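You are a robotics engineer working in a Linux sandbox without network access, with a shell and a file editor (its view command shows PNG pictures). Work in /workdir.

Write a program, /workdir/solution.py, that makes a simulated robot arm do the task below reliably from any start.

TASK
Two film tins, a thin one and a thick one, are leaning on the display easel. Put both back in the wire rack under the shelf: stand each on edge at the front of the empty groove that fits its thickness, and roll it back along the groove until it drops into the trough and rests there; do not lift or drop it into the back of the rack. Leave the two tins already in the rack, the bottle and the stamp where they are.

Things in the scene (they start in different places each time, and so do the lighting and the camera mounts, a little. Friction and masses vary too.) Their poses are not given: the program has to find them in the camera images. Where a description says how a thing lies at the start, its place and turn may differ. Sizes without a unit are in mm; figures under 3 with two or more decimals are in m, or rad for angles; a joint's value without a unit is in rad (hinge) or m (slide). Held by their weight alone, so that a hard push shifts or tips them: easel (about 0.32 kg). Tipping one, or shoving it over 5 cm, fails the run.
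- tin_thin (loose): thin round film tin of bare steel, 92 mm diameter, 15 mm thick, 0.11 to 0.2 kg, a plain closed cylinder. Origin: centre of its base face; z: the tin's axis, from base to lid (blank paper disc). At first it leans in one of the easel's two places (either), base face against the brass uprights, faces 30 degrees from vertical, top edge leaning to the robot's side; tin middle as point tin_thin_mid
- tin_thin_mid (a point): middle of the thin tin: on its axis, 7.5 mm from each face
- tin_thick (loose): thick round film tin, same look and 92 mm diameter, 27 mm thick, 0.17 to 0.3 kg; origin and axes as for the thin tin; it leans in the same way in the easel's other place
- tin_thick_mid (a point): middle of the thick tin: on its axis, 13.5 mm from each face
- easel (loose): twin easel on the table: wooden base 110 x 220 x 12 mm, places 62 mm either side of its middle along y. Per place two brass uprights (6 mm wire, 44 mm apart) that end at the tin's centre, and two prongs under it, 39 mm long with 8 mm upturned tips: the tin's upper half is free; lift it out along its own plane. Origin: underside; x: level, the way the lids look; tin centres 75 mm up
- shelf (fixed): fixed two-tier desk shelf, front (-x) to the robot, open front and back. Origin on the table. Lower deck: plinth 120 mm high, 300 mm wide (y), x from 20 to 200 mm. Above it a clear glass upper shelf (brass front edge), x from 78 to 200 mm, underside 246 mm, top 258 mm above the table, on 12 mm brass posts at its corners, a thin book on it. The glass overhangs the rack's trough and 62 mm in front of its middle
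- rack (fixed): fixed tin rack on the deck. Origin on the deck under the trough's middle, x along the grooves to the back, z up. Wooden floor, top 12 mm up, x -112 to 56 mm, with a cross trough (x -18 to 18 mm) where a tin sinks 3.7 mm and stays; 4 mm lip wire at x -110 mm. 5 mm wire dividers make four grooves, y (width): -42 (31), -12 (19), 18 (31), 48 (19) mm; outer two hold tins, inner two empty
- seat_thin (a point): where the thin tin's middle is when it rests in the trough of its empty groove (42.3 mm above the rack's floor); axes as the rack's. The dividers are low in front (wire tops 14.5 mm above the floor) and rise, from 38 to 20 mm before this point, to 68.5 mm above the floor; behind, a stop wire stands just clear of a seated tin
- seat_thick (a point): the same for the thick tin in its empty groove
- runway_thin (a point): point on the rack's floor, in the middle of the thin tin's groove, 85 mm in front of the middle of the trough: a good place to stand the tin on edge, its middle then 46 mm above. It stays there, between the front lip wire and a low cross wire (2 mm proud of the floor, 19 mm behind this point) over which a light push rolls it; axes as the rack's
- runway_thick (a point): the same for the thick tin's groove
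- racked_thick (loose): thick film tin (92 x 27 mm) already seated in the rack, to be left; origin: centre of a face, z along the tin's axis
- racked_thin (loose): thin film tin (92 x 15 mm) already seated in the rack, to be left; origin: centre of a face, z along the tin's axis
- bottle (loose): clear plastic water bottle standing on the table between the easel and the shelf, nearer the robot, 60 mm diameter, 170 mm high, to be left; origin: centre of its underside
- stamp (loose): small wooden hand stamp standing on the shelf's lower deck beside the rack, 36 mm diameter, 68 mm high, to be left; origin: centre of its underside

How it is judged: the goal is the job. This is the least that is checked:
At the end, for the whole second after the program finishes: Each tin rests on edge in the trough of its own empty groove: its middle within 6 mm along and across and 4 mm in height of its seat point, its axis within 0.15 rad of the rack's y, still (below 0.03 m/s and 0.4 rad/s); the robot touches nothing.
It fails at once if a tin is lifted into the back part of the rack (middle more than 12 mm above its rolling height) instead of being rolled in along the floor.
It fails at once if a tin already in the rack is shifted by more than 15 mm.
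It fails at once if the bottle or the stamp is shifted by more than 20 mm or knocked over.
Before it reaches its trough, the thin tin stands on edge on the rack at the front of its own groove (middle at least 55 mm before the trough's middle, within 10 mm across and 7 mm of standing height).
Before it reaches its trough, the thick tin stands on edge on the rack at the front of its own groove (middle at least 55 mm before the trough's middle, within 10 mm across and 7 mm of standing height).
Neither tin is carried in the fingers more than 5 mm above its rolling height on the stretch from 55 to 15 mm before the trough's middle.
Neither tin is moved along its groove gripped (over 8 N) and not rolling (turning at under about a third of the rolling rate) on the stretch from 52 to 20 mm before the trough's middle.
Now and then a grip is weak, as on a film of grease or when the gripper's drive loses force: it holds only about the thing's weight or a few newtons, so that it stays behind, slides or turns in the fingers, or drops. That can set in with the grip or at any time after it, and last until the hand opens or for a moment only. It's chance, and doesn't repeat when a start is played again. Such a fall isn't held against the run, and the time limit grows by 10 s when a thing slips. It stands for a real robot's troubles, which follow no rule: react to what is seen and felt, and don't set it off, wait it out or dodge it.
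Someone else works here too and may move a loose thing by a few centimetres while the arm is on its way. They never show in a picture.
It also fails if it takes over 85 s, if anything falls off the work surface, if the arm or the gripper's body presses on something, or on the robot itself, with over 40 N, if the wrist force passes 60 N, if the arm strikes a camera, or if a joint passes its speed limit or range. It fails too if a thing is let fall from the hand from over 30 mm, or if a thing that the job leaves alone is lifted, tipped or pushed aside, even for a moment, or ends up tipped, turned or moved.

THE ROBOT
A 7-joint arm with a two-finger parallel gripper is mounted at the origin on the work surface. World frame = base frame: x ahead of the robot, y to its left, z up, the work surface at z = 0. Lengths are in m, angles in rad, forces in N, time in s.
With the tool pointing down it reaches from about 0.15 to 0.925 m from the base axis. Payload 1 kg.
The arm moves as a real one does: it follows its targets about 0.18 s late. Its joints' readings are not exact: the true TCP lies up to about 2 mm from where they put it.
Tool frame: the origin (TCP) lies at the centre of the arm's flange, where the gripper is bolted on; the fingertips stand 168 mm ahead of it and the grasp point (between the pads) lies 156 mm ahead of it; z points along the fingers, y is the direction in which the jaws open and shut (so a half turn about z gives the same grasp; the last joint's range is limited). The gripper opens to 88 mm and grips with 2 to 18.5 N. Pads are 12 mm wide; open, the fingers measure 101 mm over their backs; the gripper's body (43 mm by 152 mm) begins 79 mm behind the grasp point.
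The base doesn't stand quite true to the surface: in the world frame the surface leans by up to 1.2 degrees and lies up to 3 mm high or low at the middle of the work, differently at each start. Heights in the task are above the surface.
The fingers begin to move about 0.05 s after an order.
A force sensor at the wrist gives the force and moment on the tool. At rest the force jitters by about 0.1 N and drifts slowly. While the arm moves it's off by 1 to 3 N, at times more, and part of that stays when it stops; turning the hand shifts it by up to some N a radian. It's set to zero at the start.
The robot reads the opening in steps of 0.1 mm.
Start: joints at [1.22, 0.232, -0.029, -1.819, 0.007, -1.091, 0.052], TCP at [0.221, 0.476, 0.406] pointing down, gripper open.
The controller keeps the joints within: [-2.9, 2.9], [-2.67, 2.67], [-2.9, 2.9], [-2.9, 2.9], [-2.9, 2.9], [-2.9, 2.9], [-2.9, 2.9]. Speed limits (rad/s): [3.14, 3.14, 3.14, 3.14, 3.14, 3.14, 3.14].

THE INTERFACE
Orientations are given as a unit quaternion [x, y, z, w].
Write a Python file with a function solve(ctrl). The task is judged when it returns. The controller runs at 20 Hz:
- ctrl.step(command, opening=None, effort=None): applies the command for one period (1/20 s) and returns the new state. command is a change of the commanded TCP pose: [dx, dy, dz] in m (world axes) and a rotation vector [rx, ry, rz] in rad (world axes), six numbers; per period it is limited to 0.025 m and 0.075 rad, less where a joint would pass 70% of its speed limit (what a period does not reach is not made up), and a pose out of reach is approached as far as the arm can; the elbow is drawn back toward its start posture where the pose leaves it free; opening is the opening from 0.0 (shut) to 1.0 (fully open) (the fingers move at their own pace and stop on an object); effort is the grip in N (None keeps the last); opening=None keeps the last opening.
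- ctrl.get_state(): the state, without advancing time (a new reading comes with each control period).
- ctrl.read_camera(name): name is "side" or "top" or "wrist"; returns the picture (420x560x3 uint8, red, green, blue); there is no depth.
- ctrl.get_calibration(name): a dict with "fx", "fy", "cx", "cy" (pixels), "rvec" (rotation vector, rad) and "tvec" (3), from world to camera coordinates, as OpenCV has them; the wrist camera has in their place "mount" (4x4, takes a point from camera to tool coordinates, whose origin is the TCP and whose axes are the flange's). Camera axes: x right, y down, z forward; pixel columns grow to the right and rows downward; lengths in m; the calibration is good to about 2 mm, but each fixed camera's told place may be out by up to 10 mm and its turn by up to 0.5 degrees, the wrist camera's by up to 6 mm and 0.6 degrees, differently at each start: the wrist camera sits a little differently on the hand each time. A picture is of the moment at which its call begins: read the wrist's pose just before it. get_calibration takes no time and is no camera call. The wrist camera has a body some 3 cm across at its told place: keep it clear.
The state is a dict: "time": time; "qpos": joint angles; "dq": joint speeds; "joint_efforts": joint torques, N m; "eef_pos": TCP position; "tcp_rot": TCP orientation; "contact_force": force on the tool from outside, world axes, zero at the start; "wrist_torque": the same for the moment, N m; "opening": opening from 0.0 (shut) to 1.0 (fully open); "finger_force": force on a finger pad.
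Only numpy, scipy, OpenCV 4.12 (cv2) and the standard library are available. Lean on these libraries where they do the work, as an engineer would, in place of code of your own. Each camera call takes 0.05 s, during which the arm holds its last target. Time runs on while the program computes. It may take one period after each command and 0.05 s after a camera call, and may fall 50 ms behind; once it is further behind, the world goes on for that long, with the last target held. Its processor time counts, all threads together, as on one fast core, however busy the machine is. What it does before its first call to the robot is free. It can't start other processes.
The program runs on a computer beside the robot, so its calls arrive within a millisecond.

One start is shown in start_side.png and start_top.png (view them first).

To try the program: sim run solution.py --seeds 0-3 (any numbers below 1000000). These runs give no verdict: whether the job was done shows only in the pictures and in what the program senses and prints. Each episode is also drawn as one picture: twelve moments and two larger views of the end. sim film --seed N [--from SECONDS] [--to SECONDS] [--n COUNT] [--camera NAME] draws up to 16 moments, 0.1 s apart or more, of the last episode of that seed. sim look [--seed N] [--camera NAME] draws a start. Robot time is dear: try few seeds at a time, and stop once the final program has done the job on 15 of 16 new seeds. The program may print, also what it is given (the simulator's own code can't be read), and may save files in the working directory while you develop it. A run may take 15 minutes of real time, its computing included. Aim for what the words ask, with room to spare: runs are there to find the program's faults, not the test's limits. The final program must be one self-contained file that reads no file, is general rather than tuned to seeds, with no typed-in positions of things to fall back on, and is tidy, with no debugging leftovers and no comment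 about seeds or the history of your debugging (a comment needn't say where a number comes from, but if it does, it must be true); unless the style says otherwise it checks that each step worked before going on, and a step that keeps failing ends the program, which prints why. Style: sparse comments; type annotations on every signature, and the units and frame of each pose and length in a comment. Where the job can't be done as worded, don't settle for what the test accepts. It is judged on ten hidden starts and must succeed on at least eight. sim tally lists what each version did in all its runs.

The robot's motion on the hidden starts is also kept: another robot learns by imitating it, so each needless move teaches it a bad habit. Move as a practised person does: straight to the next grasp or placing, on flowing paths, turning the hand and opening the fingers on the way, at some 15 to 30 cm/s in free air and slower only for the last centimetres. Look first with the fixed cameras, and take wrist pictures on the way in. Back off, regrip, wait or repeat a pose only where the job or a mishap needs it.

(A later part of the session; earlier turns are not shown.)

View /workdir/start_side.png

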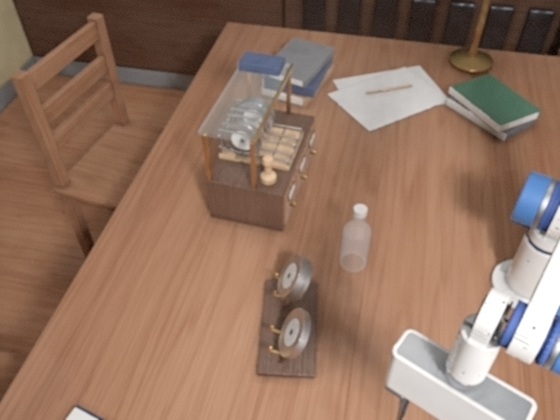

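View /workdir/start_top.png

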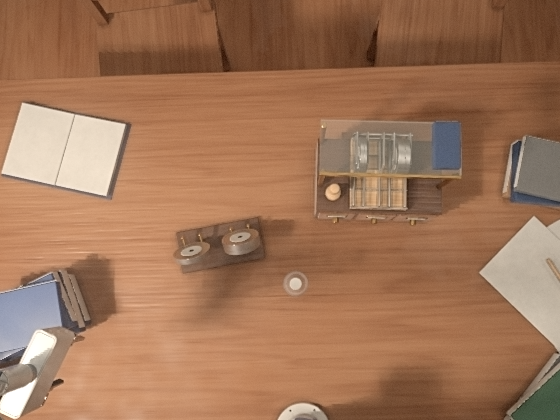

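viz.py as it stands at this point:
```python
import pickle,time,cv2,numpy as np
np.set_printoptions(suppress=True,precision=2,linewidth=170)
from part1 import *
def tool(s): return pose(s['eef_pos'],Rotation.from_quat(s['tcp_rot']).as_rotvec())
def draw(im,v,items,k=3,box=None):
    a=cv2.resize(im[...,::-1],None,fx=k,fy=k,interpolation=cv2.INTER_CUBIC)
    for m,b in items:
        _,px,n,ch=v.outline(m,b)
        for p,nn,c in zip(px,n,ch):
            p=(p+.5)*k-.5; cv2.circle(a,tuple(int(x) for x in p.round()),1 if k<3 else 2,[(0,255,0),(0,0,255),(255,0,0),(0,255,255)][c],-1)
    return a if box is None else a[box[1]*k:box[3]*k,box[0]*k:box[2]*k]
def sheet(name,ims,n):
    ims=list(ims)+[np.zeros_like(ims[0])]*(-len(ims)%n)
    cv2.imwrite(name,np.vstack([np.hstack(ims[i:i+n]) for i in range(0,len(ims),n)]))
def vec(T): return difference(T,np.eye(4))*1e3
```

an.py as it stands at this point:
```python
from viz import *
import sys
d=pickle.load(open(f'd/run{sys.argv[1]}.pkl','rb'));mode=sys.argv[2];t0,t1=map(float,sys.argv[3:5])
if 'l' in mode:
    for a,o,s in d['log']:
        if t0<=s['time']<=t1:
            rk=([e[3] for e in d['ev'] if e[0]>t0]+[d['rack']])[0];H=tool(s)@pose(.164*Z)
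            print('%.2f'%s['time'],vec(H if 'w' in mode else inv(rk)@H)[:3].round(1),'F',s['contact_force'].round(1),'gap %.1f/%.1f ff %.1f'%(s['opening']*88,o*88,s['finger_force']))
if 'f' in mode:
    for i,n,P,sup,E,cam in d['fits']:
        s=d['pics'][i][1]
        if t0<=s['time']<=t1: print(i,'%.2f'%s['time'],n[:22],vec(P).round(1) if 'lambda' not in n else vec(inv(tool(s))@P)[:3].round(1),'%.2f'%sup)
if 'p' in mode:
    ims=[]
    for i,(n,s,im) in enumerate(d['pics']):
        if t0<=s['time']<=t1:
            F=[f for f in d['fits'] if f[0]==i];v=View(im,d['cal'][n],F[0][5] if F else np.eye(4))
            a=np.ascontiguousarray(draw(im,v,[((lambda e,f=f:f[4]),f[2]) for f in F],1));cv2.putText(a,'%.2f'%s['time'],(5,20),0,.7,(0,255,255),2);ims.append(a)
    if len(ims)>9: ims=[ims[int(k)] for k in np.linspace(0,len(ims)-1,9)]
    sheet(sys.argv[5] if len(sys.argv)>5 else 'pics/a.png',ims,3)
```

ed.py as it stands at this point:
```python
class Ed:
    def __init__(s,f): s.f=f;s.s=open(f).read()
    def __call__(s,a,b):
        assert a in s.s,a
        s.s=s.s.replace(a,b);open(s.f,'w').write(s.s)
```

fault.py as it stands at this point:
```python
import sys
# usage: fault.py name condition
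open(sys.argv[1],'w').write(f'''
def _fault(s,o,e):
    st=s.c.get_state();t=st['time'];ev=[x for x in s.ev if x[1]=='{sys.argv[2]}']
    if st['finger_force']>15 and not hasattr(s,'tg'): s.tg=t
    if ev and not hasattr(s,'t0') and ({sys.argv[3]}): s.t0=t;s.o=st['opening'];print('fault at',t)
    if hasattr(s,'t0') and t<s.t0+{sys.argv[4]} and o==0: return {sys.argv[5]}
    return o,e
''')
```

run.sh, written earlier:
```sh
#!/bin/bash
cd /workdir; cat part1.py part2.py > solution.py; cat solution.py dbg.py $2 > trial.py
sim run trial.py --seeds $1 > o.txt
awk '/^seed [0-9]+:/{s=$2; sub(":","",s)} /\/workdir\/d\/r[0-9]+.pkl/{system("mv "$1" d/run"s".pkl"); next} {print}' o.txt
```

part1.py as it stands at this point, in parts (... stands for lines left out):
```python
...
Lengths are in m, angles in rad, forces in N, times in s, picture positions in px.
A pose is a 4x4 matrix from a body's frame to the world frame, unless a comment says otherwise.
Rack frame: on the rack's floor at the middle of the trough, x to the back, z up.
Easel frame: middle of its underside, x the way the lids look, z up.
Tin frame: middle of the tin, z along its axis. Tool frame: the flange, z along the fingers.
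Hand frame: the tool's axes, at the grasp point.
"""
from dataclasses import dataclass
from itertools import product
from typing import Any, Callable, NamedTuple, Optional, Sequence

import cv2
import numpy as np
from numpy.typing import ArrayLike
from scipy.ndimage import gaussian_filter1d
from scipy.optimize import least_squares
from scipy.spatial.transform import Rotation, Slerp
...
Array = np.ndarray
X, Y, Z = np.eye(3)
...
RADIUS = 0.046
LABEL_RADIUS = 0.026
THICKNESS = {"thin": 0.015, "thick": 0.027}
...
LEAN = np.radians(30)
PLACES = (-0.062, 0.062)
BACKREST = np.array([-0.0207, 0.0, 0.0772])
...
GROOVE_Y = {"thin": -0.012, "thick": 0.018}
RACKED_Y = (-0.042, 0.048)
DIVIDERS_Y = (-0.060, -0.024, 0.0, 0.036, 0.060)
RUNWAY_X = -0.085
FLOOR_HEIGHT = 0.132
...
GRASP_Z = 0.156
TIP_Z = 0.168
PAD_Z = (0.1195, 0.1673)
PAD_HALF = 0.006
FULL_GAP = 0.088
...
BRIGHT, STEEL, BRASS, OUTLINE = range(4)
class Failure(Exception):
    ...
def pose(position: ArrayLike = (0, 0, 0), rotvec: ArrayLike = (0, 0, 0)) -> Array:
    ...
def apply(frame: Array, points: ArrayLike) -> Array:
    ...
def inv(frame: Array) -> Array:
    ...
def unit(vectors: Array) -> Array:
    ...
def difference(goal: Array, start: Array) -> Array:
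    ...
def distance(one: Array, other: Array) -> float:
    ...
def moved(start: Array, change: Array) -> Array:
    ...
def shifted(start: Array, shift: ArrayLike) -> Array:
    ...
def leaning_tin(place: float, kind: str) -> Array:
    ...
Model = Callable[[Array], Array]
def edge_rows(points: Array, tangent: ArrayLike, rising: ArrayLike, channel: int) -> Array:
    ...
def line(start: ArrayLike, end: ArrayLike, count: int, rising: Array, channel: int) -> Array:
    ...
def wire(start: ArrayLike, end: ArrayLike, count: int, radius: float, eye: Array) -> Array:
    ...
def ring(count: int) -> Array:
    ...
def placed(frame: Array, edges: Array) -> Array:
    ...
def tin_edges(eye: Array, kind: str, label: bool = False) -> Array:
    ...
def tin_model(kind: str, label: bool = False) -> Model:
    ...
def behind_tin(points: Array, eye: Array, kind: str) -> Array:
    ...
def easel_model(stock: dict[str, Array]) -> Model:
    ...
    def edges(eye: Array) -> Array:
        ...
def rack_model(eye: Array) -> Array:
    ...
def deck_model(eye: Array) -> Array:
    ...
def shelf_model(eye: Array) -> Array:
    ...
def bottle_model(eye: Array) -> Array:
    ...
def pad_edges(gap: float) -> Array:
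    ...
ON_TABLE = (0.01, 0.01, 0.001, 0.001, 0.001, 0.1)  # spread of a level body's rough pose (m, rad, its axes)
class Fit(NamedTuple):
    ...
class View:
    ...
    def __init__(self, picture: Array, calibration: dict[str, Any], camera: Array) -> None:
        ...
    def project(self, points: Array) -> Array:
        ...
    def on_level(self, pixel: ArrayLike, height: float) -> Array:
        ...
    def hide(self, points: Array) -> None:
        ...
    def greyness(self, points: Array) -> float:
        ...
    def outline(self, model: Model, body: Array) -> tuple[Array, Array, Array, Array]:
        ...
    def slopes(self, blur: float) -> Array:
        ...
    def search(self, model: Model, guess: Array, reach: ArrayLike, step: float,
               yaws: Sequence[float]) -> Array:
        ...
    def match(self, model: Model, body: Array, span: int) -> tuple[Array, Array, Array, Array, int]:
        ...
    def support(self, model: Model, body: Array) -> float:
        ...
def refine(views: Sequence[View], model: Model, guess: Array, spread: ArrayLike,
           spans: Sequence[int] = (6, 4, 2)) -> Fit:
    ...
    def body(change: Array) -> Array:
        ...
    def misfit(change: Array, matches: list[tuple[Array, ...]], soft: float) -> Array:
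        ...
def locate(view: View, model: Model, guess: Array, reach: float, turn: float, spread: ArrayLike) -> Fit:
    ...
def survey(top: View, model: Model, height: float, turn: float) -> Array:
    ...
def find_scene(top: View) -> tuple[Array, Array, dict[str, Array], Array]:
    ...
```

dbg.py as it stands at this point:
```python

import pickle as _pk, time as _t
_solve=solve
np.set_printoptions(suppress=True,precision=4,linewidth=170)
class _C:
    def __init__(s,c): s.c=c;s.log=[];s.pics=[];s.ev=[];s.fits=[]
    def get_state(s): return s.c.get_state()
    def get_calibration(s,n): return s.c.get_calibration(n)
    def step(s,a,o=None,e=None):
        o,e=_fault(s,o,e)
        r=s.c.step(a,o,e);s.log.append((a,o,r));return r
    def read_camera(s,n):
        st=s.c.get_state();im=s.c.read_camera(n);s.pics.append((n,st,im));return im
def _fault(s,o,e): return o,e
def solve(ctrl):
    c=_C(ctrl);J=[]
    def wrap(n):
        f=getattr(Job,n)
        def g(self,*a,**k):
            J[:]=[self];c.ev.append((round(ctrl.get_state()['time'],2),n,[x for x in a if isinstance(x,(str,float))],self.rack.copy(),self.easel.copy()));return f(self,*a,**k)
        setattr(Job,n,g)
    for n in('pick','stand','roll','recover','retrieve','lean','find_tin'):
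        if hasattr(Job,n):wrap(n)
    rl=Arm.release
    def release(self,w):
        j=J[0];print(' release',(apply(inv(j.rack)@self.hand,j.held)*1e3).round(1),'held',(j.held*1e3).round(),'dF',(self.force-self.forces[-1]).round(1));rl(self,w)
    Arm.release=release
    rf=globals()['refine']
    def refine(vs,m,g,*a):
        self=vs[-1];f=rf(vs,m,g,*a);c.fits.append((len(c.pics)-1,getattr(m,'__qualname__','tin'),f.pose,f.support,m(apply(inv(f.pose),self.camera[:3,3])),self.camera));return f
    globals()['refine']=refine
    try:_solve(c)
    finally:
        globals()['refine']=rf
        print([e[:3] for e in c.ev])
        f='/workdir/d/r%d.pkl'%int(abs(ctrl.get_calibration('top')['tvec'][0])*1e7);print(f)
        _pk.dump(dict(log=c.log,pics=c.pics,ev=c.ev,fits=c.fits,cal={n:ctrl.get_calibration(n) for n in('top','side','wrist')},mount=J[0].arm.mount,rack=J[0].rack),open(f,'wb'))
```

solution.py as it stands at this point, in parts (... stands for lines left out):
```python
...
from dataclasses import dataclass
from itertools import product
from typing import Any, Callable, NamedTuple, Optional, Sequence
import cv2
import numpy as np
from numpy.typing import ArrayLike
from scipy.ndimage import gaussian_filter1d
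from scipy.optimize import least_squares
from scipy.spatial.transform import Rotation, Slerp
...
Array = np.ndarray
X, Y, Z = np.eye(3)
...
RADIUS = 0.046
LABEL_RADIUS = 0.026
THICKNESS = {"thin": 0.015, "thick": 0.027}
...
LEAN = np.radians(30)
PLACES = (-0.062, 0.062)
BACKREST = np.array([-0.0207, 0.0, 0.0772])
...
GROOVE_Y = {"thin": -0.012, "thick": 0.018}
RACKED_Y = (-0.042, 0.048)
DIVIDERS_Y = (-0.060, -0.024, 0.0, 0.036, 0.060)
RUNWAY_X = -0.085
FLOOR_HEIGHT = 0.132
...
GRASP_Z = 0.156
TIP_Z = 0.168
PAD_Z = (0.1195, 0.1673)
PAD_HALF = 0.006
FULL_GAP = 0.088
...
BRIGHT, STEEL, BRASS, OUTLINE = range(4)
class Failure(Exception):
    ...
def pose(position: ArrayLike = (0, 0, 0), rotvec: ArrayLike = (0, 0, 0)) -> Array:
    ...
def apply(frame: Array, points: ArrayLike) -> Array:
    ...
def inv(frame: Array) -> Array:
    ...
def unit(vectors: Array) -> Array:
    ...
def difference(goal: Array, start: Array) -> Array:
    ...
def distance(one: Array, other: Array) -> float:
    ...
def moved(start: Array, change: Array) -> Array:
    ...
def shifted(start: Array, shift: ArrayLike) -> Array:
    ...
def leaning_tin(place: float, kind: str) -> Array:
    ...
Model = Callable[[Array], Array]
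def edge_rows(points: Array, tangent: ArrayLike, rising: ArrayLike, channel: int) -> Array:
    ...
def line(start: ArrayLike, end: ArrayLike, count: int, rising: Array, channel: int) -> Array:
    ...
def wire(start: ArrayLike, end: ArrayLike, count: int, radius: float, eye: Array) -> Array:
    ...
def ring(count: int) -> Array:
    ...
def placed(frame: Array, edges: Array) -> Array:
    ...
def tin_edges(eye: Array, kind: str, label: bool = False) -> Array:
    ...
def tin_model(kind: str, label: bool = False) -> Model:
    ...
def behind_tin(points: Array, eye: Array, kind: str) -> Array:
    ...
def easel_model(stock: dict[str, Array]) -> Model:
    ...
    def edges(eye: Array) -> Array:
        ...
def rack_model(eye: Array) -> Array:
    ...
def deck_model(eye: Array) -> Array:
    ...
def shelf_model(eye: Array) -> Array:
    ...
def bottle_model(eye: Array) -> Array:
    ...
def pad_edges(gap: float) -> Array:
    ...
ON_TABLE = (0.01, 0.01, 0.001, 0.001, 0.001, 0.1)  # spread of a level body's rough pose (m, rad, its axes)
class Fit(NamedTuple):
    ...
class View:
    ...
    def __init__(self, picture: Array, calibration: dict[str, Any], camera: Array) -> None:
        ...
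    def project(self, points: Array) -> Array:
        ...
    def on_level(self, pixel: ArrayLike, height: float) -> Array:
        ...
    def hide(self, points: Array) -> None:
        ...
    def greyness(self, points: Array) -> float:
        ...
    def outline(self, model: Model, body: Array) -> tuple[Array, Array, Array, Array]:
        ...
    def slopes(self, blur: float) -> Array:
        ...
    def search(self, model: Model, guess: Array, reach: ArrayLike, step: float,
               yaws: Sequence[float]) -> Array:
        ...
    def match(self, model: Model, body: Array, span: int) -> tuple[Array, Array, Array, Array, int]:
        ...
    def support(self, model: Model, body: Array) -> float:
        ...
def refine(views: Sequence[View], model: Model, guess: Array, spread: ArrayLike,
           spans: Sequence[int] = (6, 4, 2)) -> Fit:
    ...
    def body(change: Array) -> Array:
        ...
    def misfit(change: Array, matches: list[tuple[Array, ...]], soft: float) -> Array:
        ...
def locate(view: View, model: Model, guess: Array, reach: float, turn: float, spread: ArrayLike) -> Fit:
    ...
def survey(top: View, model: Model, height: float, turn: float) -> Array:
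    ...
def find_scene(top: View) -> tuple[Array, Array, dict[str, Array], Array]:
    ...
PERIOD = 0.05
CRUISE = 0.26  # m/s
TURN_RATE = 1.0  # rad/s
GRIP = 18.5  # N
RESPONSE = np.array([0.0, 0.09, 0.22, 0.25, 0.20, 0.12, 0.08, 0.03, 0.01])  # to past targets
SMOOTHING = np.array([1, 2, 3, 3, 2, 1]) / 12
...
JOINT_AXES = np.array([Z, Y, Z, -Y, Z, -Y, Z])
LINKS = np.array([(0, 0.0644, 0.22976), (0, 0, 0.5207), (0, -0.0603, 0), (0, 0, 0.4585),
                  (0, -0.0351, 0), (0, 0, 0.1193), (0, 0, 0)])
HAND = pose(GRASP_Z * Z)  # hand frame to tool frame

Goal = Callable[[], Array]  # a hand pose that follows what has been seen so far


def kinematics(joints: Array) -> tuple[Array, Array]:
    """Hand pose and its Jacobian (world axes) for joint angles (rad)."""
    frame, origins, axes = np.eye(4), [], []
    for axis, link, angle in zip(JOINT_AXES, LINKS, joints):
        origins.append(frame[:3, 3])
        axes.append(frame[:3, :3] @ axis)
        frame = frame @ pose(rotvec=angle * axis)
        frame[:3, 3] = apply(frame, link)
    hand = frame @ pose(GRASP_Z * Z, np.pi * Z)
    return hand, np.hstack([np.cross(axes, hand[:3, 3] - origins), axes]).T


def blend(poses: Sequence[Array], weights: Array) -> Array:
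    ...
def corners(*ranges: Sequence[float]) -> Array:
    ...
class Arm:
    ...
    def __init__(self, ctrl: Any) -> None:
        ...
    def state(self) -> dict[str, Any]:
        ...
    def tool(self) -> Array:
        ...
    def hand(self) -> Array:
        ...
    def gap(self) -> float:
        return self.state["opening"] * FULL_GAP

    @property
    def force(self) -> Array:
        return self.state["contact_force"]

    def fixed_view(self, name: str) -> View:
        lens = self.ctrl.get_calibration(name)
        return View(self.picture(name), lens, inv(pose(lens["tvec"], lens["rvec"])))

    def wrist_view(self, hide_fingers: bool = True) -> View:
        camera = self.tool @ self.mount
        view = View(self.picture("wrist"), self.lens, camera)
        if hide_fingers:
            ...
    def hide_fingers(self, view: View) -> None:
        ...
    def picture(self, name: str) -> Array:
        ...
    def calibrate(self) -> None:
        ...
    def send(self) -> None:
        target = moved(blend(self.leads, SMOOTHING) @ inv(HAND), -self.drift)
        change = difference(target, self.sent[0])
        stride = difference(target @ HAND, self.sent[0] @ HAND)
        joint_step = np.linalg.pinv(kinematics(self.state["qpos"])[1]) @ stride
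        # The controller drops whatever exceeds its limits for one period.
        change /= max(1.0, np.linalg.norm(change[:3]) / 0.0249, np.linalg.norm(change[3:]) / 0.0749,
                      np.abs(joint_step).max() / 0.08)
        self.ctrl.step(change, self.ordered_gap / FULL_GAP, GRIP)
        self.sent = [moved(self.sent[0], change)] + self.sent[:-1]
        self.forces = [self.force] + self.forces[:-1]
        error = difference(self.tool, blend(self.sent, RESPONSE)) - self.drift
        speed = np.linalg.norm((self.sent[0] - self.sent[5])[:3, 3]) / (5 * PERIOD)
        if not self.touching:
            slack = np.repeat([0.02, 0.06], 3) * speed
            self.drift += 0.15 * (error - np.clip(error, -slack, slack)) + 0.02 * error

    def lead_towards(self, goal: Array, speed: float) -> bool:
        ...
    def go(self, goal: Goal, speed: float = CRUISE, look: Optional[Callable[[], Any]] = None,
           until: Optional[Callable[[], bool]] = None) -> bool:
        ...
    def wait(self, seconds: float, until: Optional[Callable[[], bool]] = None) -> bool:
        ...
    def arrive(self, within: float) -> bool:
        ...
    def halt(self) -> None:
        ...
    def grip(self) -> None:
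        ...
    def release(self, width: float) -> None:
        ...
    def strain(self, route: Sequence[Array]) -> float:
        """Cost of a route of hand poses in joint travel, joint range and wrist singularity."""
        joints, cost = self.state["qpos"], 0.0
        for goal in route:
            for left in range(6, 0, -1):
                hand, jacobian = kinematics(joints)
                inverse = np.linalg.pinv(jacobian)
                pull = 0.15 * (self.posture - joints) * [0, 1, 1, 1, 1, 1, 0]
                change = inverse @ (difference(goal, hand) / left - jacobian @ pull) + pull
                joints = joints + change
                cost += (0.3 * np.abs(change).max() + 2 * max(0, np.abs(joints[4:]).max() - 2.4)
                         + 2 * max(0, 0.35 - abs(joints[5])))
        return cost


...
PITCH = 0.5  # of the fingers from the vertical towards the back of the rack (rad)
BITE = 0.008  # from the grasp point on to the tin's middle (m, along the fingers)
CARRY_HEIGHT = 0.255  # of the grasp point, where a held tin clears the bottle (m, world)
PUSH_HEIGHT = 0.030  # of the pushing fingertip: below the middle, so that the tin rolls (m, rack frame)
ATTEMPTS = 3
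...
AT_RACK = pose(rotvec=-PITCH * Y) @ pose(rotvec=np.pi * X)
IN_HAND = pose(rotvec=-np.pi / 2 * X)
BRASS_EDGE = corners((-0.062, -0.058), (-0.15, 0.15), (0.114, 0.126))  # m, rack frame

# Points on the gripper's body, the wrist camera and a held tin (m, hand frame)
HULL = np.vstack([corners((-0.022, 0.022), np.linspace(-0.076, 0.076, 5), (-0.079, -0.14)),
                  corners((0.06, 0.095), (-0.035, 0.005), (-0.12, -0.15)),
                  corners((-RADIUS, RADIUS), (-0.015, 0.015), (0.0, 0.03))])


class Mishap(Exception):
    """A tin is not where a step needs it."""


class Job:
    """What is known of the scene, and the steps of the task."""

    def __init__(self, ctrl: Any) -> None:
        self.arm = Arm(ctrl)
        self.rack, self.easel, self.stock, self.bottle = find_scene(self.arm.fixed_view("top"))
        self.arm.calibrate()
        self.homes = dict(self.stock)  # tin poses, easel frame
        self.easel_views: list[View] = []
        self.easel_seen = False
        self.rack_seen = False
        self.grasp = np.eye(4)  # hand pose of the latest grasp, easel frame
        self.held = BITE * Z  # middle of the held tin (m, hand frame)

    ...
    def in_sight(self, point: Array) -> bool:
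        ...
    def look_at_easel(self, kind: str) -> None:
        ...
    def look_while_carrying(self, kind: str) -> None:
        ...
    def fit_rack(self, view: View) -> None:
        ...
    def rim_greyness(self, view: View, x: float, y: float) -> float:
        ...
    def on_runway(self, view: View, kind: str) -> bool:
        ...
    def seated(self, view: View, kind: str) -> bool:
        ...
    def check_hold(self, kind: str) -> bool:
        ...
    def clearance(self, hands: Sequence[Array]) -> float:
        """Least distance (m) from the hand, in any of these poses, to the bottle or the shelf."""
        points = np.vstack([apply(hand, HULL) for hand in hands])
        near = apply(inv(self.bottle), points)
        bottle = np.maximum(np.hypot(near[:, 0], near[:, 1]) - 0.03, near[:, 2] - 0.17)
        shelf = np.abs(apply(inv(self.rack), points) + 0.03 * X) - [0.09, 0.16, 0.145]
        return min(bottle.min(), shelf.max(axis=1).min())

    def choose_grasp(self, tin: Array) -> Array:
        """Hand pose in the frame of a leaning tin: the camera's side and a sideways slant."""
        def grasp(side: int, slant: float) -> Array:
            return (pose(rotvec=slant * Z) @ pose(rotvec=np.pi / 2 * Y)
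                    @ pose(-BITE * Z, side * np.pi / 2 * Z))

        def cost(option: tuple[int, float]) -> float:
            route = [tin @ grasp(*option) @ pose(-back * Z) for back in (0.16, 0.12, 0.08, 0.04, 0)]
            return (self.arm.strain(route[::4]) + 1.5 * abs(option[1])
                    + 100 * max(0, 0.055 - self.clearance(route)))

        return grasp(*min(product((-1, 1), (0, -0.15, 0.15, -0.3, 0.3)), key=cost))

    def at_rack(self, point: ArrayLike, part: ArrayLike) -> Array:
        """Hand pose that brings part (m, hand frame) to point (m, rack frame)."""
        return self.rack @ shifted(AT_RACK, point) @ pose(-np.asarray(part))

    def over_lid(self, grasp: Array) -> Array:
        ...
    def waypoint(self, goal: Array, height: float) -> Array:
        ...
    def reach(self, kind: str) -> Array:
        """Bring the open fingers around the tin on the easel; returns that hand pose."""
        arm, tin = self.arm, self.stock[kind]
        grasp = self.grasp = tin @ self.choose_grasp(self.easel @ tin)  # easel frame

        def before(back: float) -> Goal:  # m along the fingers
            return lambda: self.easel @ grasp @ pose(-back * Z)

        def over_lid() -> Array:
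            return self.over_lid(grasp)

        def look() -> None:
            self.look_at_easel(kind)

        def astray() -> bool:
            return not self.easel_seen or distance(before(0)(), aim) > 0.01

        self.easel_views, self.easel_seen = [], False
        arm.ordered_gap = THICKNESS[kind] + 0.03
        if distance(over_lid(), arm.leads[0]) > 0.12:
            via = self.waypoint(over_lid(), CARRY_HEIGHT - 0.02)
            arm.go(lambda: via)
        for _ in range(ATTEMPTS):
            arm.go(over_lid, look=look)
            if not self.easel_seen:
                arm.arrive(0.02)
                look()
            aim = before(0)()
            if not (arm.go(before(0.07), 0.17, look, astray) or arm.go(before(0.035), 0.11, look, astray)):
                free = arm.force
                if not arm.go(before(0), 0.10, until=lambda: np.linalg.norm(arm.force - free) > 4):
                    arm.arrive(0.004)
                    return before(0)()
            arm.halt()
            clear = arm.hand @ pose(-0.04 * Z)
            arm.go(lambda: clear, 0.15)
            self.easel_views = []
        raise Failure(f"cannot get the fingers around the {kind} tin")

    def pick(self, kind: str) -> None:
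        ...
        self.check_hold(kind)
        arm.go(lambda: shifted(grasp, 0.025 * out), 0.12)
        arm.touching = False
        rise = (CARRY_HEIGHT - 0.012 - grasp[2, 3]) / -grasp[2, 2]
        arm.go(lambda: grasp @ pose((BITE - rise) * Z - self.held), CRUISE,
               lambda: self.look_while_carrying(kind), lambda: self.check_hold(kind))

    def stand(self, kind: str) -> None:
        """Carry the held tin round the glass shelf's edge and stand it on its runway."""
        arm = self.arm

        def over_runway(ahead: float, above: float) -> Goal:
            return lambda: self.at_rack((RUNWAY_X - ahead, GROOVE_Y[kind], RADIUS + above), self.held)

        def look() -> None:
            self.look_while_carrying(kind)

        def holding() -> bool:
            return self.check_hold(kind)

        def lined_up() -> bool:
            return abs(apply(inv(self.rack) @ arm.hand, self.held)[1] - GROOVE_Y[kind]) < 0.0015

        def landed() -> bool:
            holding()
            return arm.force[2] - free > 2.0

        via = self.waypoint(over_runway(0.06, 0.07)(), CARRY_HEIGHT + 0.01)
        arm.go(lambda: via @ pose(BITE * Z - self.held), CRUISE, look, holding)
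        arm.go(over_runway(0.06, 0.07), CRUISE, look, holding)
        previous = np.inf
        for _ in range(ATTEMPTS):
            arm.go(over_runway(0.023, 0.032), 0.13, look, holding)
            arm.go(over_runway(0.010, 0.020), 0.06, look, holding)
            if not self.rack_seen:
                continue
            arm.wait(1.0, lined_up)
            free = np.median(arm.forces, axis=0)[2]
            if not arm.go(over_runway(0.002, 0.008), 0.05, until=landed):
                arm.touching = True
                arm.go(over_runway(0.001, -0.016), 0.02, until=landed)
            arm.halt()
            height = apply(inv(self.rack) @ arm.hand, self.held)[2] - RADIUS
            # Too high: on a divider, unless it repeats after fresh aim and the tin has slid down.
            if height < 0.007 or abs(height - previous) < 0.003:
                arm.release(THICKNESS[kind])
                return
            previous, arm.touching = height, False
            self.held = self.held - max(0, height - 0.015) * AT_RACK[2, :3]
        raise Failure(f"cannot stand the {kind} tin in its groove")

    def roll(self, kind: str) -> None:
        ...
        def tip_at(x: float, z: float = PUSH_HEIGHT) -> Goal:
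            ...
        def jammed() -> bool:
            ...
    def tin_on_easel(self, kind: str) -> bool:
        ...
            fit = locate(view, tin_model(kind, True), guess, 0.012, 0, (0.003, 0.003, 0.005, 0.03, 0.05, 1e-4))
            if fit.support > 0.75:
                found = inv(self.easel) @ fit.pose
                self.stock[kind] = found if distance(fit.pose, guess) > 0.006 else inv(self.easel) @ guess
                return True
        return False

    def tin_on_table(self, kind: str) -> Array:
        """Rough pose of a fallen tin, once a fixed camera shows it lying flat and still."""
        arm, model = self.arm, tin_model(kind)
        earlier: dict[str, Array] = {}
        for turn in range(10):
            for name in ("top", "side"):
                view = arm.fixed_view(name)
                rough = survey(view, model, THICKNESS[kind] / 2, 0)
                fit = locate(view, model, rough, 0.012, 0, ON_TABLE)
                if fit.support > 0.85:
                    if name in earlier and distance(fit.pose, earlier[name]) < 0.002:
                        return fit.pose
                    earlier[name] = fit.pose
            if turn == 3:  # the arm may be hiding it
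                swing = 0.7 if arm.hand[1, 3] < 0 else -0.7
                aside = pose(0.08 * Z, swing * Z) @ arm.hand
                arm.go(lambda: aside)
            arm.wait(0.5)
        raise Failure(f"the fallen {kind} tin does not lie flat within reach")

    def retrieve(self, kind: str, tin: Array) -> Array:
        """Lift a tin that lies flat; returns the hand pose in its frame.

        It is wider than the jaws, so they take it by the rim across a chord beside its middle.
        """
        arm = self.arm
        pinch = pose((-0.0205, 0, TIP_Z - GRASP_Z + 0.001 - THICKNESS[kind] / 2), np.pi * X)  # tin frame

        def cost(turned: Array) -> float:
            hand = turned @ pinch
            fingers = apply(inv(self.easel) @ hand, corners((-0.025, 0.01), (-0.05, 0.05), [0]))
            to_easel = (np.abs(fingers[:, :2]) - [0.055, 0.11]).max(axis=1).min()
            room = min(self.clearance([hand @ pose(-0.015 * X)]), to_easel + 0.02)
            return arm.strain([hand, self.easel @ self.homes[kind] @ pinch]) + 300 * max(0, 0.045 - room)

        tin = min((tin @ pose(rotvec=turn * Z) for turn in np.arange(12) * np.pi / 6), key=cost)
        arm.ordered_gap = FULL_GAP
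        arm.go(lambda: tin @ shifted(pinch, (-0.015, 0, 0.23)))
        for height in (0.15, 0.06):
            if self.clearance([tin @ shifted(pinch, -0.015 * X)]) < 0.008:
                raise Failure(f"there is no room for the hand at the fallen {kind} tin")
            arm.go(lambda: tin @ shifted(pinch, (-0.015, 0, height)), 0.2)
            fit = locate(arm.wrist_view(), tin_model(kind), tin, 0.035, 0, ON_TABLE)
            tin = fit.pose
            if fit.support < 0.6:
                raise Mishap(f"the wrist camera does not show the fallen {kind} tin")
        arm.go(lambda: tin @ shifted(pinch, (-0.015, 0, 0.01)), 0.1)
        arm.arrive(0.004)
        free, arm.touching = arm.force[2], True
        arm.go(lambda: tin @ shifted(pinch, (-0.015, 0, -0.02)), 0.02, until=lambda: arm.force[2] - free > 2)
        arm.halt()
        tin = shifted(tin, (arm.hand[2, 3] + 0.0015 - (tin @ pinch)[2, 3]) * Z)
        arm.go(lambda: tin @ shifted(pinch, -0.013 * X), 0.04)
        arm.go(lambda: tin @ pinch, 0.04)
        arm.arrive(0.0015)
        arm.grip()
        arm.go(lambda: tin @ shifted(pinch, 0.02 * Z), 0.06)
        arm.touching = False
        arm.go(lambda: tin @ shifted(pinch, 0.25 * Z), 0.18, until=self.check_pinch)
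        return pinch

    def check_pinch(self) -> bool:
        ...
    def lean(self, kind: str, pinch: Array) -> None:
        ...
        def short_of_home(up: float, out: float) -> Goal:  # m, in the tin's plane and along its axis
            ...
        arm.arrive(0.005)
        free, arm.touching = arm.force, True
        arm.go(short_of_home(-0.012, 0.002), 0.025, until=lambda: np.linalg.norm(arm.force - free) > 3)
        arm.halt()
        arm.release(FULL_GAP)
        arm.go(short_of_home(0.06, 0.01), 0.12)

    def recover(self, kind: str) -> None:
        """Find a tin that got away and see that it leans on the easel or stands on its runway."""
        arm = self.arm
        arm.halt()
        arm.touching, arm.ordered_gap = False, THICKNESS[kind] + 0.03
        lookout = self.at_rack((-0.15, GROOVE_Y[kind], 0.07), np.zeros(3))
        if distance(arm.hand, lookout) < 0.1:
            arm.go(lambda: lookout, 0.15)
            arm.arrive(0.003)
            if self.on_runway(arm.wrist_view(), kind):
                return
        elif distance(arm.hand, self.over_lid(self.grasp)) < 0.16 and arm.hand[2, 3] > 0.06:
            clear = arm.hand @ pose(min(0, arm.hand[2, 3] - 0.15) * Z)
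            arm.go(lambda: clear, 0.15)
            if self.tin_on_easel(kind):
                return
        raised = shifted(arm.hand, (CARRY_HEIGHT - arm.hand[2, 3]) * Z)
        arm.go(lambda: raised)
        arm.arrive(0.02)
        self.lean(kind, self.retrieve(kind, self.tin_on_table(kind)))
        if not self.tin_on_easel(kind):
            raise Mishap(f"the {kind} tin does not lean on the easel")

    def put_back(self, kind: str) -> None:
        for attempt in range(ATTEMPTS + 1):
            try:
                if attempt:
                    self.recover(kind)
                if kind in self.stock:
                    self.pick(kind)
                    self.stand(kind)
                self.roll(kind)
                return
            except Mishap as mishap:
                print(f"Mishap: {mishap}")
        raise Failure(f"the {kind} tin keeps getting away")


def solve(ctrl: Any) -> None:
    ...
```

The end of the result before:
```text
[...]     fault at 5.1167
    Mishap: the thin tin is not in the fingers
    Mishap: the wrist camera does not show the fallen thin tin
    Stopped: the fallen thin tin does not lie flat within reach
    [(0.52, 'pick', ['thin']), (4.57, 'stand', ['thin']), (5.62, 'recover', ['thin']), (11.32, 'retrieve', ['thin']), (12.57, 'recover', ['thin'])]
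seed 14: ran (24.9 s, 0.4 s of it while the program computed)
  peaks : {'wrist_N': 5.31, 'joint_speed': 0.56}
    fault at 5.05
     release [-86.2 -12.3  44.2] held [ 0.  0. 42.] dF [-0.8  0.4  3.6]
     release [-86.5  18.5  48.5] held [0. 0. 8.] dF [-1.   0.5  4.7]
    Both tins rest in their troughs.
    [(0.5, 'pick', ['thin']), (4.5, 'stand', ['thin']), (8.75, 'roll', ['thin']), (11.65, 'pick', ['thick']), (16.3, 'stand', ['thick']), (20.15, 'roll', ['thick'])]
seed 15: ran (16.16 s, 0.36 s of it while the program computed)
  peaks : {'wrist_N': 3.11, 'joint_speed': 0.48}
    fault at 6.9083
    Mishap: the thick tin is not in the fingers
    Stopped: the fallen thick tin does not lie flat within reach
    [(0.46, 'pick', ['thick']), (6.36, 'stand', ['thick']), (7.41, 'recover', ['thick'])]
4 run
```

```bash
cd /workdir; cat > t13.py <<'E'
from viz import *
import sys
ims=[]
for n in('top','side'):
  for sd in sys.argv[1:]:
    d=pickle.load(open(f'd/run{sd}.pkl','rb'));F=[f for f in d['fits'] if f[0]>1 and d['pics'][f[0]][0]==n]
    print(sd,n,[(*vec(f[2])[:2].round().tolist(),round(f[3],2)) for f in F]);f=F[-1];im=d['pics'][f[0]][2]
    ims.append(draw(im,View(im,d['cal'][n],f[5]),[(lambda e:f[4],f[2])],1))
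sheet('pics/a.png',ims,len(sys.argv)-1)
E
python3 t13.py 12 13 15; python3 an.py 13 fp 11 13 pics/b.png; sim film --seed 12 --from 5 --to 9 --n 12 --camera top
```

View /workdir/pics/a.png

```text
12 top [(271.0, 153.0, 0.87), (265.0, 180.0, 0.72), (266.0, 177.0, 0.85), (266.0, 177.0, 0.78), (263.0, -209.0, 0.89), (728.0, -414.0, 0.57), (727.0, -412.0, 0.57), (728.0, -414.0, 0.63), (729.0, -414.0, 0.57), (729.0, -414.0, 0.65)]
13 top [(240.0, 264.0, 0.89), (242.0, 288.0, 0.83), (242.0, 287.0, 0.85), (242.0, 288.0, 0.89), (302.0, -103.0, 1.0), (308.0, -102.0, 1.0), (305.0, -103.0, 0.98), (305.0, -104.0, 0.96), (596.0, -378.0, 0.61), (596.0, -377.0, 0.67), (596.0, -377.0, 0.63), (596.0, -376.0, 0.65), (592.0, -378.0, 0.57), (596.0, -376.0, 0.63), (639.0, -380.0, 0.54), (596.0, -376.0, 0.65), (596.0, -378.0, 0.63), (596.0, -378.0, 0.63)]
15 top [(706.0, 98.0, 0.85), (683.0, 99.0, 0.83), (706.0, 98.0, 0.87), (683.0, 99.0, 0.83), (214.0, -323.0, 0.8), (217.0, -324.0, 0.8), (215.0, -324.0, 0.78), (216.0, -325.0, 0.74), (216.0, -325.0, 0.74), (216.0, -325.0, 0.83)]
12 side [(234.0, -508.0, 0.78), (229.0, -482.0, 0.7), (227.0, -487.0, 0.76), (228.0, -486.0, 0.78), (757.0, -230.0, 0.8), (756.0, -228.0, 0.8), (757.0, -228.0, 0.83), (756.0, -228.0, 0.85), (756.0, -228.0, 0.8), (756.0, -228.0, 0.78)]
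13 side [(603.0, -193.0, 0.65), (602.0, -190.0, 0.65), (250.0, -481.0, 0.63), (605.0, -196.0, 0.63), (505.0, -392.0, 0.74), (505.0, -392.0, 0.78), (505.0, -392.0, 0.76), (505.0, -392.0, 0.76), (506.0, -392.0, 0.74), (505.0, -392.0, 0.78), (506.0, -392.0, 0.8), (190.0, -323.0, 0.74), (191.0, -323.0, 0.74), (191.0, -322.0, 0.72), (191.0, -323.0, 0.72), (191.0, -323.0, 0.72), (190.0, -322.0, 0.72)]
15 side [(779.0, -166.0, 0.57), (779.0, -166.0, 0.59), (780.0, -166.0, 0.63), (779.0, -167.0, 0.59), (780.0, -166.0, 0.65), (780.0, -165.0, 0.59), (779.0, -164.0, 0.59), (778.0, -165.0, 0.54), (779.0, -165.0, 0.57), (780.0, -165.0, 0.61)]
28 11.27 tin_model.<locals>.<la [-188.7 -195.1  384.1] 0.96
29 12.52 tin_model.<locals>.<la [  7.8  30.7 370.3] 0.11
30 12.97 tin_model.<locals>.<la [417.9  96.8 391.6] 0.61
picture: /workdir/pics/part_0_12.png
```

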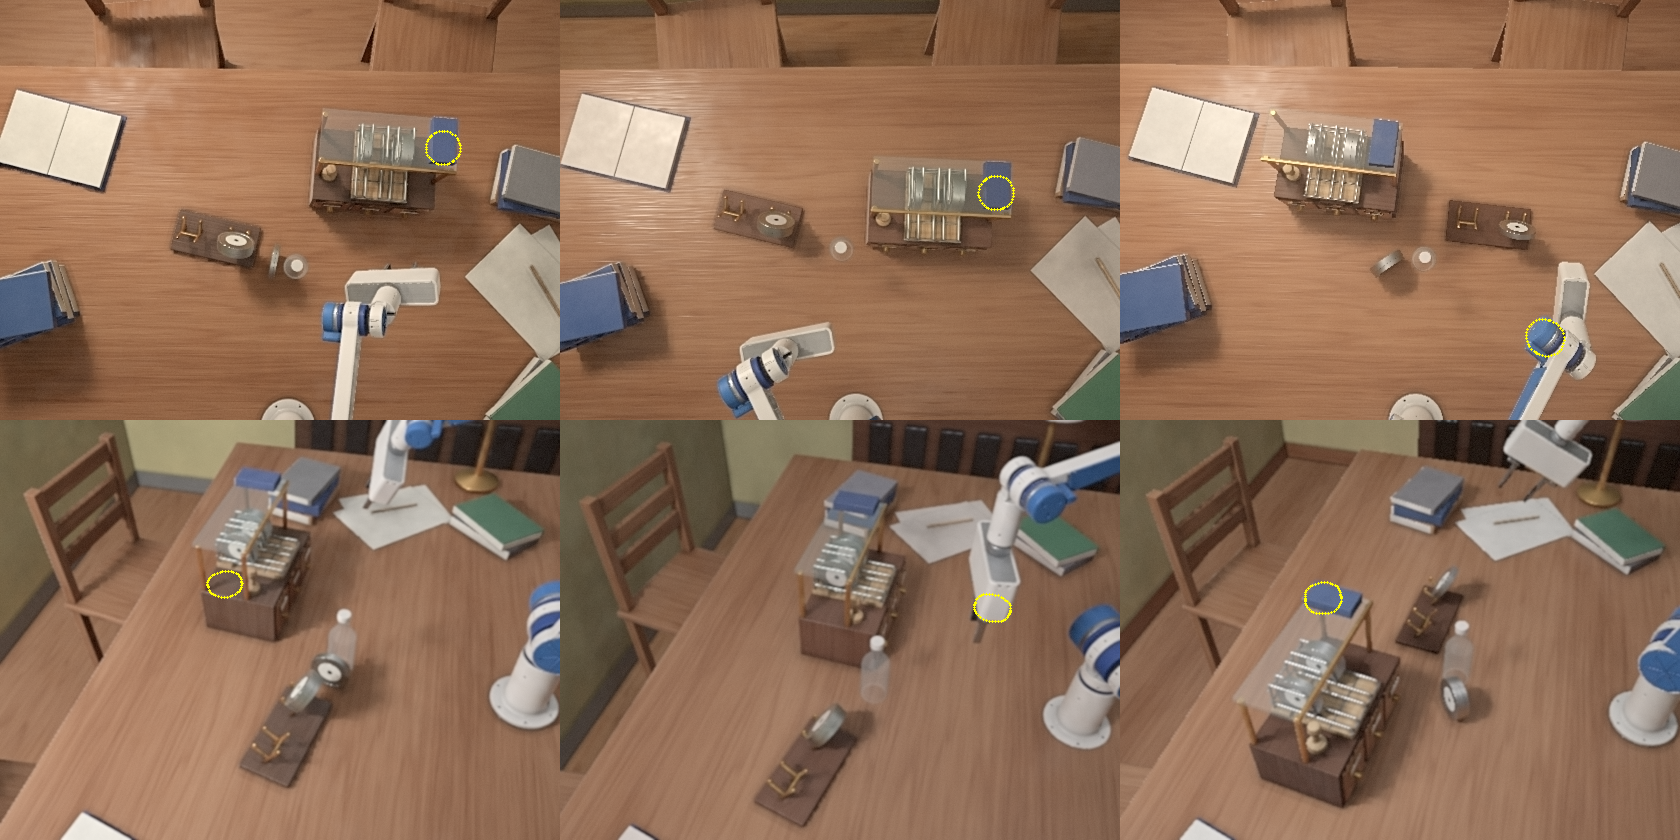

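```bash
cd /workdir; python3 - <<'E'
from ed import Ed
rep=Ed('part2.py')
rep('''-> tuple[Array, Array]:
    """Hand pose and its Jacobian (world axes) for joint angles (rad)."""''','''-> tuple[Array, Array, Array]:
    """Hand pose, its Jacobian and the joints' positions (m, world) for joint angles (rad)."""''')
rep("axes]).T\n","axes]).T, np.array(origins)\n");rep("hand, jacobian = kinematics","hand, jacobian, _ = kinematics")
rep("""        stride = difference(target @ HAND, self.sent[0] @ HAND)
        joint_step = np.linalg.pinv(kinematics(self.state["qpos"])[1]) @ stride
""","""        joints = self.state["qpos"]
        for tool in (self.sent[2], self.sent[0], self.sent[0], target):
            hand, jacobian, _ = kinematics(joints)
            joint_step = np.linalg.pinv(jacobian) @ difference(tool @ HAND, hand)
            joints = joints + joint_step
""")
rep("""        self.rack, self.easel, self.stock, self.bottle = find_scene(self.arm.fixed_view("top"))
""","""        self.at_start = {name: self.arm.fixed_view(name) for name in ("top", "side")}
        self.rack, self.easel, self.stock, self.bottle = find_scene(self.at_start["top"])
""")
rep('''        return View(self.picture(name), lens, inv(pose(lens["tvec"], lens["rvec"])))
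''','''        hand, _, joints = kinematics(self.state["qpos"])
        view = View(self.picture(name), lens, inv(pose(lens["tvec"], lens["rvec"])))
        girth = 0.085 * unit(corners(*[(-1, 0, 1)] * 3))
        for start, end in zip(joints, joints[1:]):
            view.hide(np.vstack([start + girth, end + girth]))
        view.hide(apply(hand, corners((-0.04, 0.04), (-0.095, 0.095), (-0.16, 0.02))))
        return view
''')
rep('''    def fixed_view(self, name: str) -> View:
''','''    def fixed_view(self, name: str) -> View:
        """A fixed camera's picture, with the arm masked out."""
''')
rep("def choose_grasp(self, tin: Array) -> Array:","def choose_grasp(self, tin: Array, most_slant: float) -> Array:")
rep("of a leaning tin: the camera's side and a sideways slant.","of a tin whose x points down: the camera's side, a slant (rad).")
rep("(0, -0.15, 0.15, -0.3, 0.3)","np.arange(-most_slant, most_slant + 0.01, 0.15)")
rep("choose_grasp(self.easel @ tin)","choose_grasp(self.easel @ tin, 0.3)")
s=rep.s
rep(s[s.index("    def pick("):s.index("    def stand(")],'''    def lift(self, kind: str, grasp: Array, route: Sequence[Array]) -> None:
        """Grip the tin's faces at a hand pose and raise it by way of two shifts (m, world)."""
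        arm = self.arm
        arm.grip()
        self.held = BITE * Z
        self.check_hold(kind)
        arm.go(lambda: shifted(grasp, route[0]), 0.12)
        arm.touching = False
        arm.go(lambda: shifted(grasp, route[1]) @ pose(BITE * Z - self.held), CRUISE,
               lambda: self.look_while_carrying(kind), lambda: self.check_hold(kind))

    def pick(self, kind: str) -> None:
        """Take the tin out of the easel along its own plane."""
        grasp = self.reach(kind)
        down = (self.easel @ self.stock.pop(kind))[:3, 0]
        rise = CARRY_HEIGHT - 0.012 - grasp[2, 3]
        self.lift(kind, grasp, (-0.025 * down, rise * grasp[:3, 2] / grasp[2, 2]))

''')
s=rep.s
rep(s[s.index("    def tin_on_table("):s.index("    def retrieve(")],'''    def new_steel(self, name: str) -> Optional[Array]:
        """Where (m, world) a fixed camera shows a tin-sized grey patch that was not there at first."""
        view = self.arm.fixed_view(name)
        view.hide(apply(self.rack, corners((-0.12, 0.06), (-0.15, 0.15), (-FLOOR_HEIGHT, 0))))
        view.hide(apply(self.rack, corners((-0.06, 0.06), (-0.15, 0.15), (0, 0.126))))
        gain = cv2.GaussianBlur((view.channels - self.at_start[name].channels)[..., STEEL], (0, 0), 1)
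        patches = (gain > 0.25) * view.clear * self.at_start[name].clear
        _, _, stats, centres = cv2.connectedComponentsWithStats(patches)
        areas = stats[:, cv2.CC_STAT_AREA] * (stats[:, cv2.CC_STAT_AREA] < 3000)
        return view.on_level(centres[areas.argmax()], 0.04) if areas.max() > 120 else None

    def find_fallen(self, kind: str) -> Array:
        """Rough position (m, world) of a fallen tin, once it has come to rest."""
        arm, earlier = self.arm, dict.fromkeys(self.at_start)
        for turn in range(12):
            spots = {name: self.new_steel(name) for name in self.at_start}
            for now, before in zip(spots.values(), earlier.values()):
                if now is not None and before is not None and np.linalg.norm(now - before) < 0.003:
                    if 0.2 < np.hypot(*now[:2]) < 0.8:
                        return now
            earlier = spots
            if turn == 3:  # the arm may be hiding it
                aside = pose(0.08 * Z, -np.copysign(0.7, arm.hand[1, 3]) * Z) @ arm.hand
                arm.go(lambda: aside)
            arm.wait(0.4)
        raise Failure(f"the fallen {kind} tin is not to be seen at rest on the table within reach")

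    def inspect(self, kind: str, spot: Array) -> tuple[Array, bool]:
        """Pose of the tin near a spot (m, world), seen from above, and whether it stands on edge."""
        arm = self.arm
        hover = pose((*spot[:2], CARRY_HEIGHT), np.arctan2(spot[1], spot[0]) * Z) @ pose(rotvec=np.pi * X)
        if self.clearance([moved(hover, share * difference(arm.hand, hover)) for share in (0, 0.3, 0.6)]) < 0.02:
            hover[2, 3] += 0.07
            over_shelf = shifted(arm.hand, (hover[2, 3] - arm.hand[2, 3]) * Z)
            arm.go(lambda: over_shelf)
        arm.ordered_gap = FULL_GAP
        arm.go(lambda: hover)
        arm.arrive(0.003)
        view = arm.wrist_view()
        on_edge = pose(rotvec=np.pi / 2 * Y)

        def standing_model(eye: Array) -> Array:
            return placed(on_edge, tin_edges(apply(inv(on_edge), eye), kind))

        flat = locate(view, tin_model(kind), pose((*spot[:2], THICKNESS[kind] / 2)), 0.05, 0, ON_TABLE)
        standing = locate(view, standing_model, pose((*spot[:2], RADIUS)), 0.05, np.pi / 2, ON_TABLE)
        if max(flat.support, standing.support) < 0.7:
            raise Mishap(f"the fallen {kind} tin neither stands nor lies flat on the table")
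        return (standing.pose @ on_edge, True) if standing.support > flat.support else (flat.pose, False)

    def pick_standing(self, kind: str, tin: Array) -> None:
        """Take a tin that stands on edge on the table by its faces."""
        arm = self.arm
        grasp = tin @ self.choose_grasp(tin, 0.9)
        before = grasp @ pose(-0.07 * Z)
        above = shifted(before, (CARRY_HEIGHT - 0.03 - before[2, 3]) * Z)
        if self.clearance([grasp, before]) < 0.008:
            raise Failure(f"there is no room for the hand at the fallen {kind} tin")
        arm.ordered_gap = THICKNESS[kind] + 0.03
        arm.go(lambda: above)
        arm.go(lambda: before, 0.2)
        free = arm.force
        if arm.go(lambda: grasp, 0.1, until=lambda: np.linalg.norm(arm.force - free) > 6):
            raise Mishap(f"the fingers struck something at the fallen {kind} tin")
        arm.arrive(0.004)
        self.lift(kind, grasp, (0.02 * Z, (CARRY_HEIGHT - grasp[2, 3]) * Z))

''')
s=rep.s
rep(s[s.index("        arm.ordered_gap = FULL_GAP\n        arm.go(lambda: tin @ shifted(pinch, (-0.015, 0, 0.23"):s.index("        arm.go(lambda: tin @ shifted(pinch, (-0.015, 0, 0.01))")],'''        if self.clearance([tin @ shifted(pinch, -0.015 * X)]) < 0.008:
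            raise Failure(f"there is no room for the hand at the fallen {kind} tin")
        arm.go(lambda: tin @ shifted(pinch, (-0.015, 0, 0.21)))
        arm.go(lambda: tin @ shifted(pinch, (-0.015, 0, 0.05)), 0.2)
        fit = locate(arm.wrist_view(), tin_model(kind), tin, 0.02, 0, ON_TABLE)
        if fit.support < 0.6:
            raise Mishap(f"the wrist camera has lost the fallen {kind} tin")
        tin = shifted(tin, (fit.pose - tin)[:3, 3])
''')
rep('''    def recover(self, kind: str) -> None:
        """Find a tin that got away and see that it leans on the easel or stands on its runway."""''','''    def recover(self, kind: str) -> Stage:
        """Find a tin that got away and bring it to where the usual steps can go on."""''')
rep("""kind):
                return
        elif""","""kind):
                return Stage.RUNWAY
        elif""")
rep("""kind):
                return
        raised""","""kind):
                return Stage.EASEL
        raised""")
rep("""        self.lean(kind, self.retrieve(kind, self.tin_on_table(kind)))
""","""        tin, standing = self.inspect(kind, self.find_fallen(kind))
        if standing:
            self.pick_standing(kind, tin)
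            return Stage.HAND
        self.lean(kind, self.retrieve(kind, tin))
""")
rep('''lean on the easel")
''','''lean on the easel")
        return Stage.EASEL
''')
rep("""                if attempt:
                    self.recover(kind)
                if kind in self.stock:
                    self.pick(kind)
""","""                stage = self.recover(kind) if attempt else Stage.EASEL
                if stage is Stage.EASEL:
                    self.pick(kind)
                if stage is not Stage.RUNWAY:
""")
rep("class Mishap",'''class Stage(Enum):
    """Where a tin is."""

    EASEL, HAND, RUNWAY = range(3)


class Mishap''')
Ed('part1.py')("from dataclasses import dataclass\n","from enum import Enum\n")
Ed('dbg.py')("'find_tin'","'find_fallen','inspect','pick_standing','tin_on_easel'")
E
python3 fault.py fc.py stand "t>ev[0][0]+.0" 0.45 "s.o+.2,2"; ./run.sh 12,15 fb.py; ./run.sh 17-19,21 fc.py
```

```text
seed 12: ran (12.45 s, 0.55 s of it while the program computed)
  peaks : {'wrist_N': 2.63, 'joint_speed': 0.46}
    fault at 4.9917
    Mishap: the thin tin is not in the fingers
    Stopped: there is no room for the hand at the fallen thin tin
    [(0.54, 'pick', ['thin']), (4.49, 'stand', ['thin']), (5.49, 'recover', ['thin']), (5.69, 'find_fallen', ['thin']), (9.49, 'inspect', ['thin']), (11.04, 'pick_standing', ['thin'])]
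seed 15: ran (39.35 s, 0.5 s of it while the program computed)
  peaks : {'wrist_N': 5.42, 'joint_speed': 0.47}
    fault at 6.95
    Mishap: the thick tin is not in the fingers
     release [-85.9  19.2  50.9] held [-2. -0. 10.] dF [-1.6 -0.5  4.3]
     release [-85.8 -11.6  42.4] held [-5.  0. 14.] dF [-0.8 -0.7  4.7]
    Both tins rest in their troughs.
    [(0.55, 'pick', ['thick']), (6.4, 'stand', ['thick']), (7.45, 'recover', ['thick']), (7.65, 'find_fallen', ['thick']), (11.5, 'inspect', ['thick']), (13.9, 'pick_standing', ['thick']), (18.5, 'stand', ['thick']), (22.85, 'roll', ['thick']), (25.85, 'pick', ['thin']), (30.3, 'stand', ['thin']), (34.6, 'roll', ['thin'])]
2 run
seed 17: ran (33.62 s, 0.62 s of it while the program computed)
  peaks : {'wrist_N': 18.92, 'joint_speed': 0.52}
    fault at 6.5167
    Mishap: the thin tin is not in the fingers
     release [ -98.4 -382.8  -40. ] held [0. 0. 8.] dF [-2.   0.4  3.3]
    Mishap: the thin tin does not lean on the easel
    Stopped: the fallen thin tin is not to be seen at rest on the table within reach
    [(0.55, 'pick', ['thin']), (6.42, 'stand', ['thin']), (6.67, 'recover', ['thin']), (6.72, 'tin_on_easel', ['thin']), (7.97, 'find_fallen', ['thin']), (8.57, 'inspect', ['thin']), (11.22, 'retrieve', ['thin']), (17.52, 'lean', ['thin']), (21.92, 'tin_on_easel', ['thin']), (24.32, 'recover', ['thin']), (24.37, 'tin_on_easel', ['thin']), (24.92, 'find_fallen', ['thin'])]
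seed 18: ran (31.12 s, 0.53 s of it while the program computed)
  peaks : {'wrist_N': 5.45, 'joint_speed': 0.48}
    fault at 4.425
    Mishap: the thick tin is not in the fingers
     release [-85.8  18.   46.9] held [0. 0. 8.] dF [-0.7  0.6  3.1]
     release [-85.8 -12.   48.1] held [-2.  0. 11.] dF [-0.3  0.1  3.6]
    Both tins rest in their troughs.
    [(0.57, 'pick', ['thick']), (4.42, 'stand', ['thick']), (4.58, 'recover', ['thick']), (4.62, 'tin_on_easel', ['thick']), (5.83, 'find_fallen', ['thick']), (6.42, 'inspect', ['thick']), (7.78, 'pick_standing', ['thick']), (11.32, 'stand', ['thick']), (15.43, 'roll', ['thick']), (18.38, 'pick', ['thin']), (22.93, 'stand', ['thin']), (26.43, 'roll', ['thin'])]
seed 19: ran (17.04 s, 0.54 s of it while the program computed)
  peaks : {'wrist_N': 3.44, 'joint_speed': 0.44}
    fault at 4.4917
    Mishap: the thick tin is not in the fingers
    Mishap: the fallen thick tin neither stands nor lies flat on the table
    Mishap: the fallen thick tin neither stands nor lies flat on the table
    Mishap: the fallen thick tin neither stands nor lies flat on the table
    Stopped: the thick tin keeps getting away
    [(0.54, 'pick', ['thick']), (4.49, 'stand', ['thick']), (4.64, 'recover', ['thick']), (4.69, 'tin_on_easel', ['thick']), (5.84, 'find_fallen', ['thick']), (6.94, 'inspect', ['thick']), (8.34, 'recover', ['thick']), (8.39, 'tin_on_easel', ['thick']), (10.04, 'find_fallen', ['thick']), (10.64, 'inspect', ['thick']), (11.99, 'recover', ['thick']), (12.09, 'tin_on_easel', ['thick']), (13.74, 'find_fallen', ['thick']), (14.34, 'inspect', ['thick'])]
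seed 21: ran (20.66 s, 0.56 s of it while the program computed)
  peaks : {'wrist_N': 7.85, 'joint_speed': 0.46}
    fault at 6.6083
    Mishap: the thin tin is not in the fingers
    Mishap: the fallen thin tin neither stands nor lies flat on the table
    Mishap: the fallen thin tin neither stands nor lies flat on the table
    Mishap: the fallen thin tin neither stands nor lies flat on the table
    Stopped: the thin tin keeps getting away
    [(0.56, 'pick', ['thin']), (6.51, 'stand', ['thin']), (6.76, 'recover', ['thin']), (6.81, 'tin_on_easel', ['thin']), (8.06, 'find_fallen', ['thin']), (8.66, 'inspect', ['thin']), (10.46, 'recover', ['thin']), (10.51, 'tin_on_easel', ['thin']), (12.61, 'find_fallen', ['thin']), (13.21, 'inspect', ['thin']), (14.91, 'recover', ['thin']), (14.96, 'tin_on_easel', ['thin']), (17.01, 'find_fallen', ['thin']), (17.61, 'inspect', ['thin'])]
4 run
```

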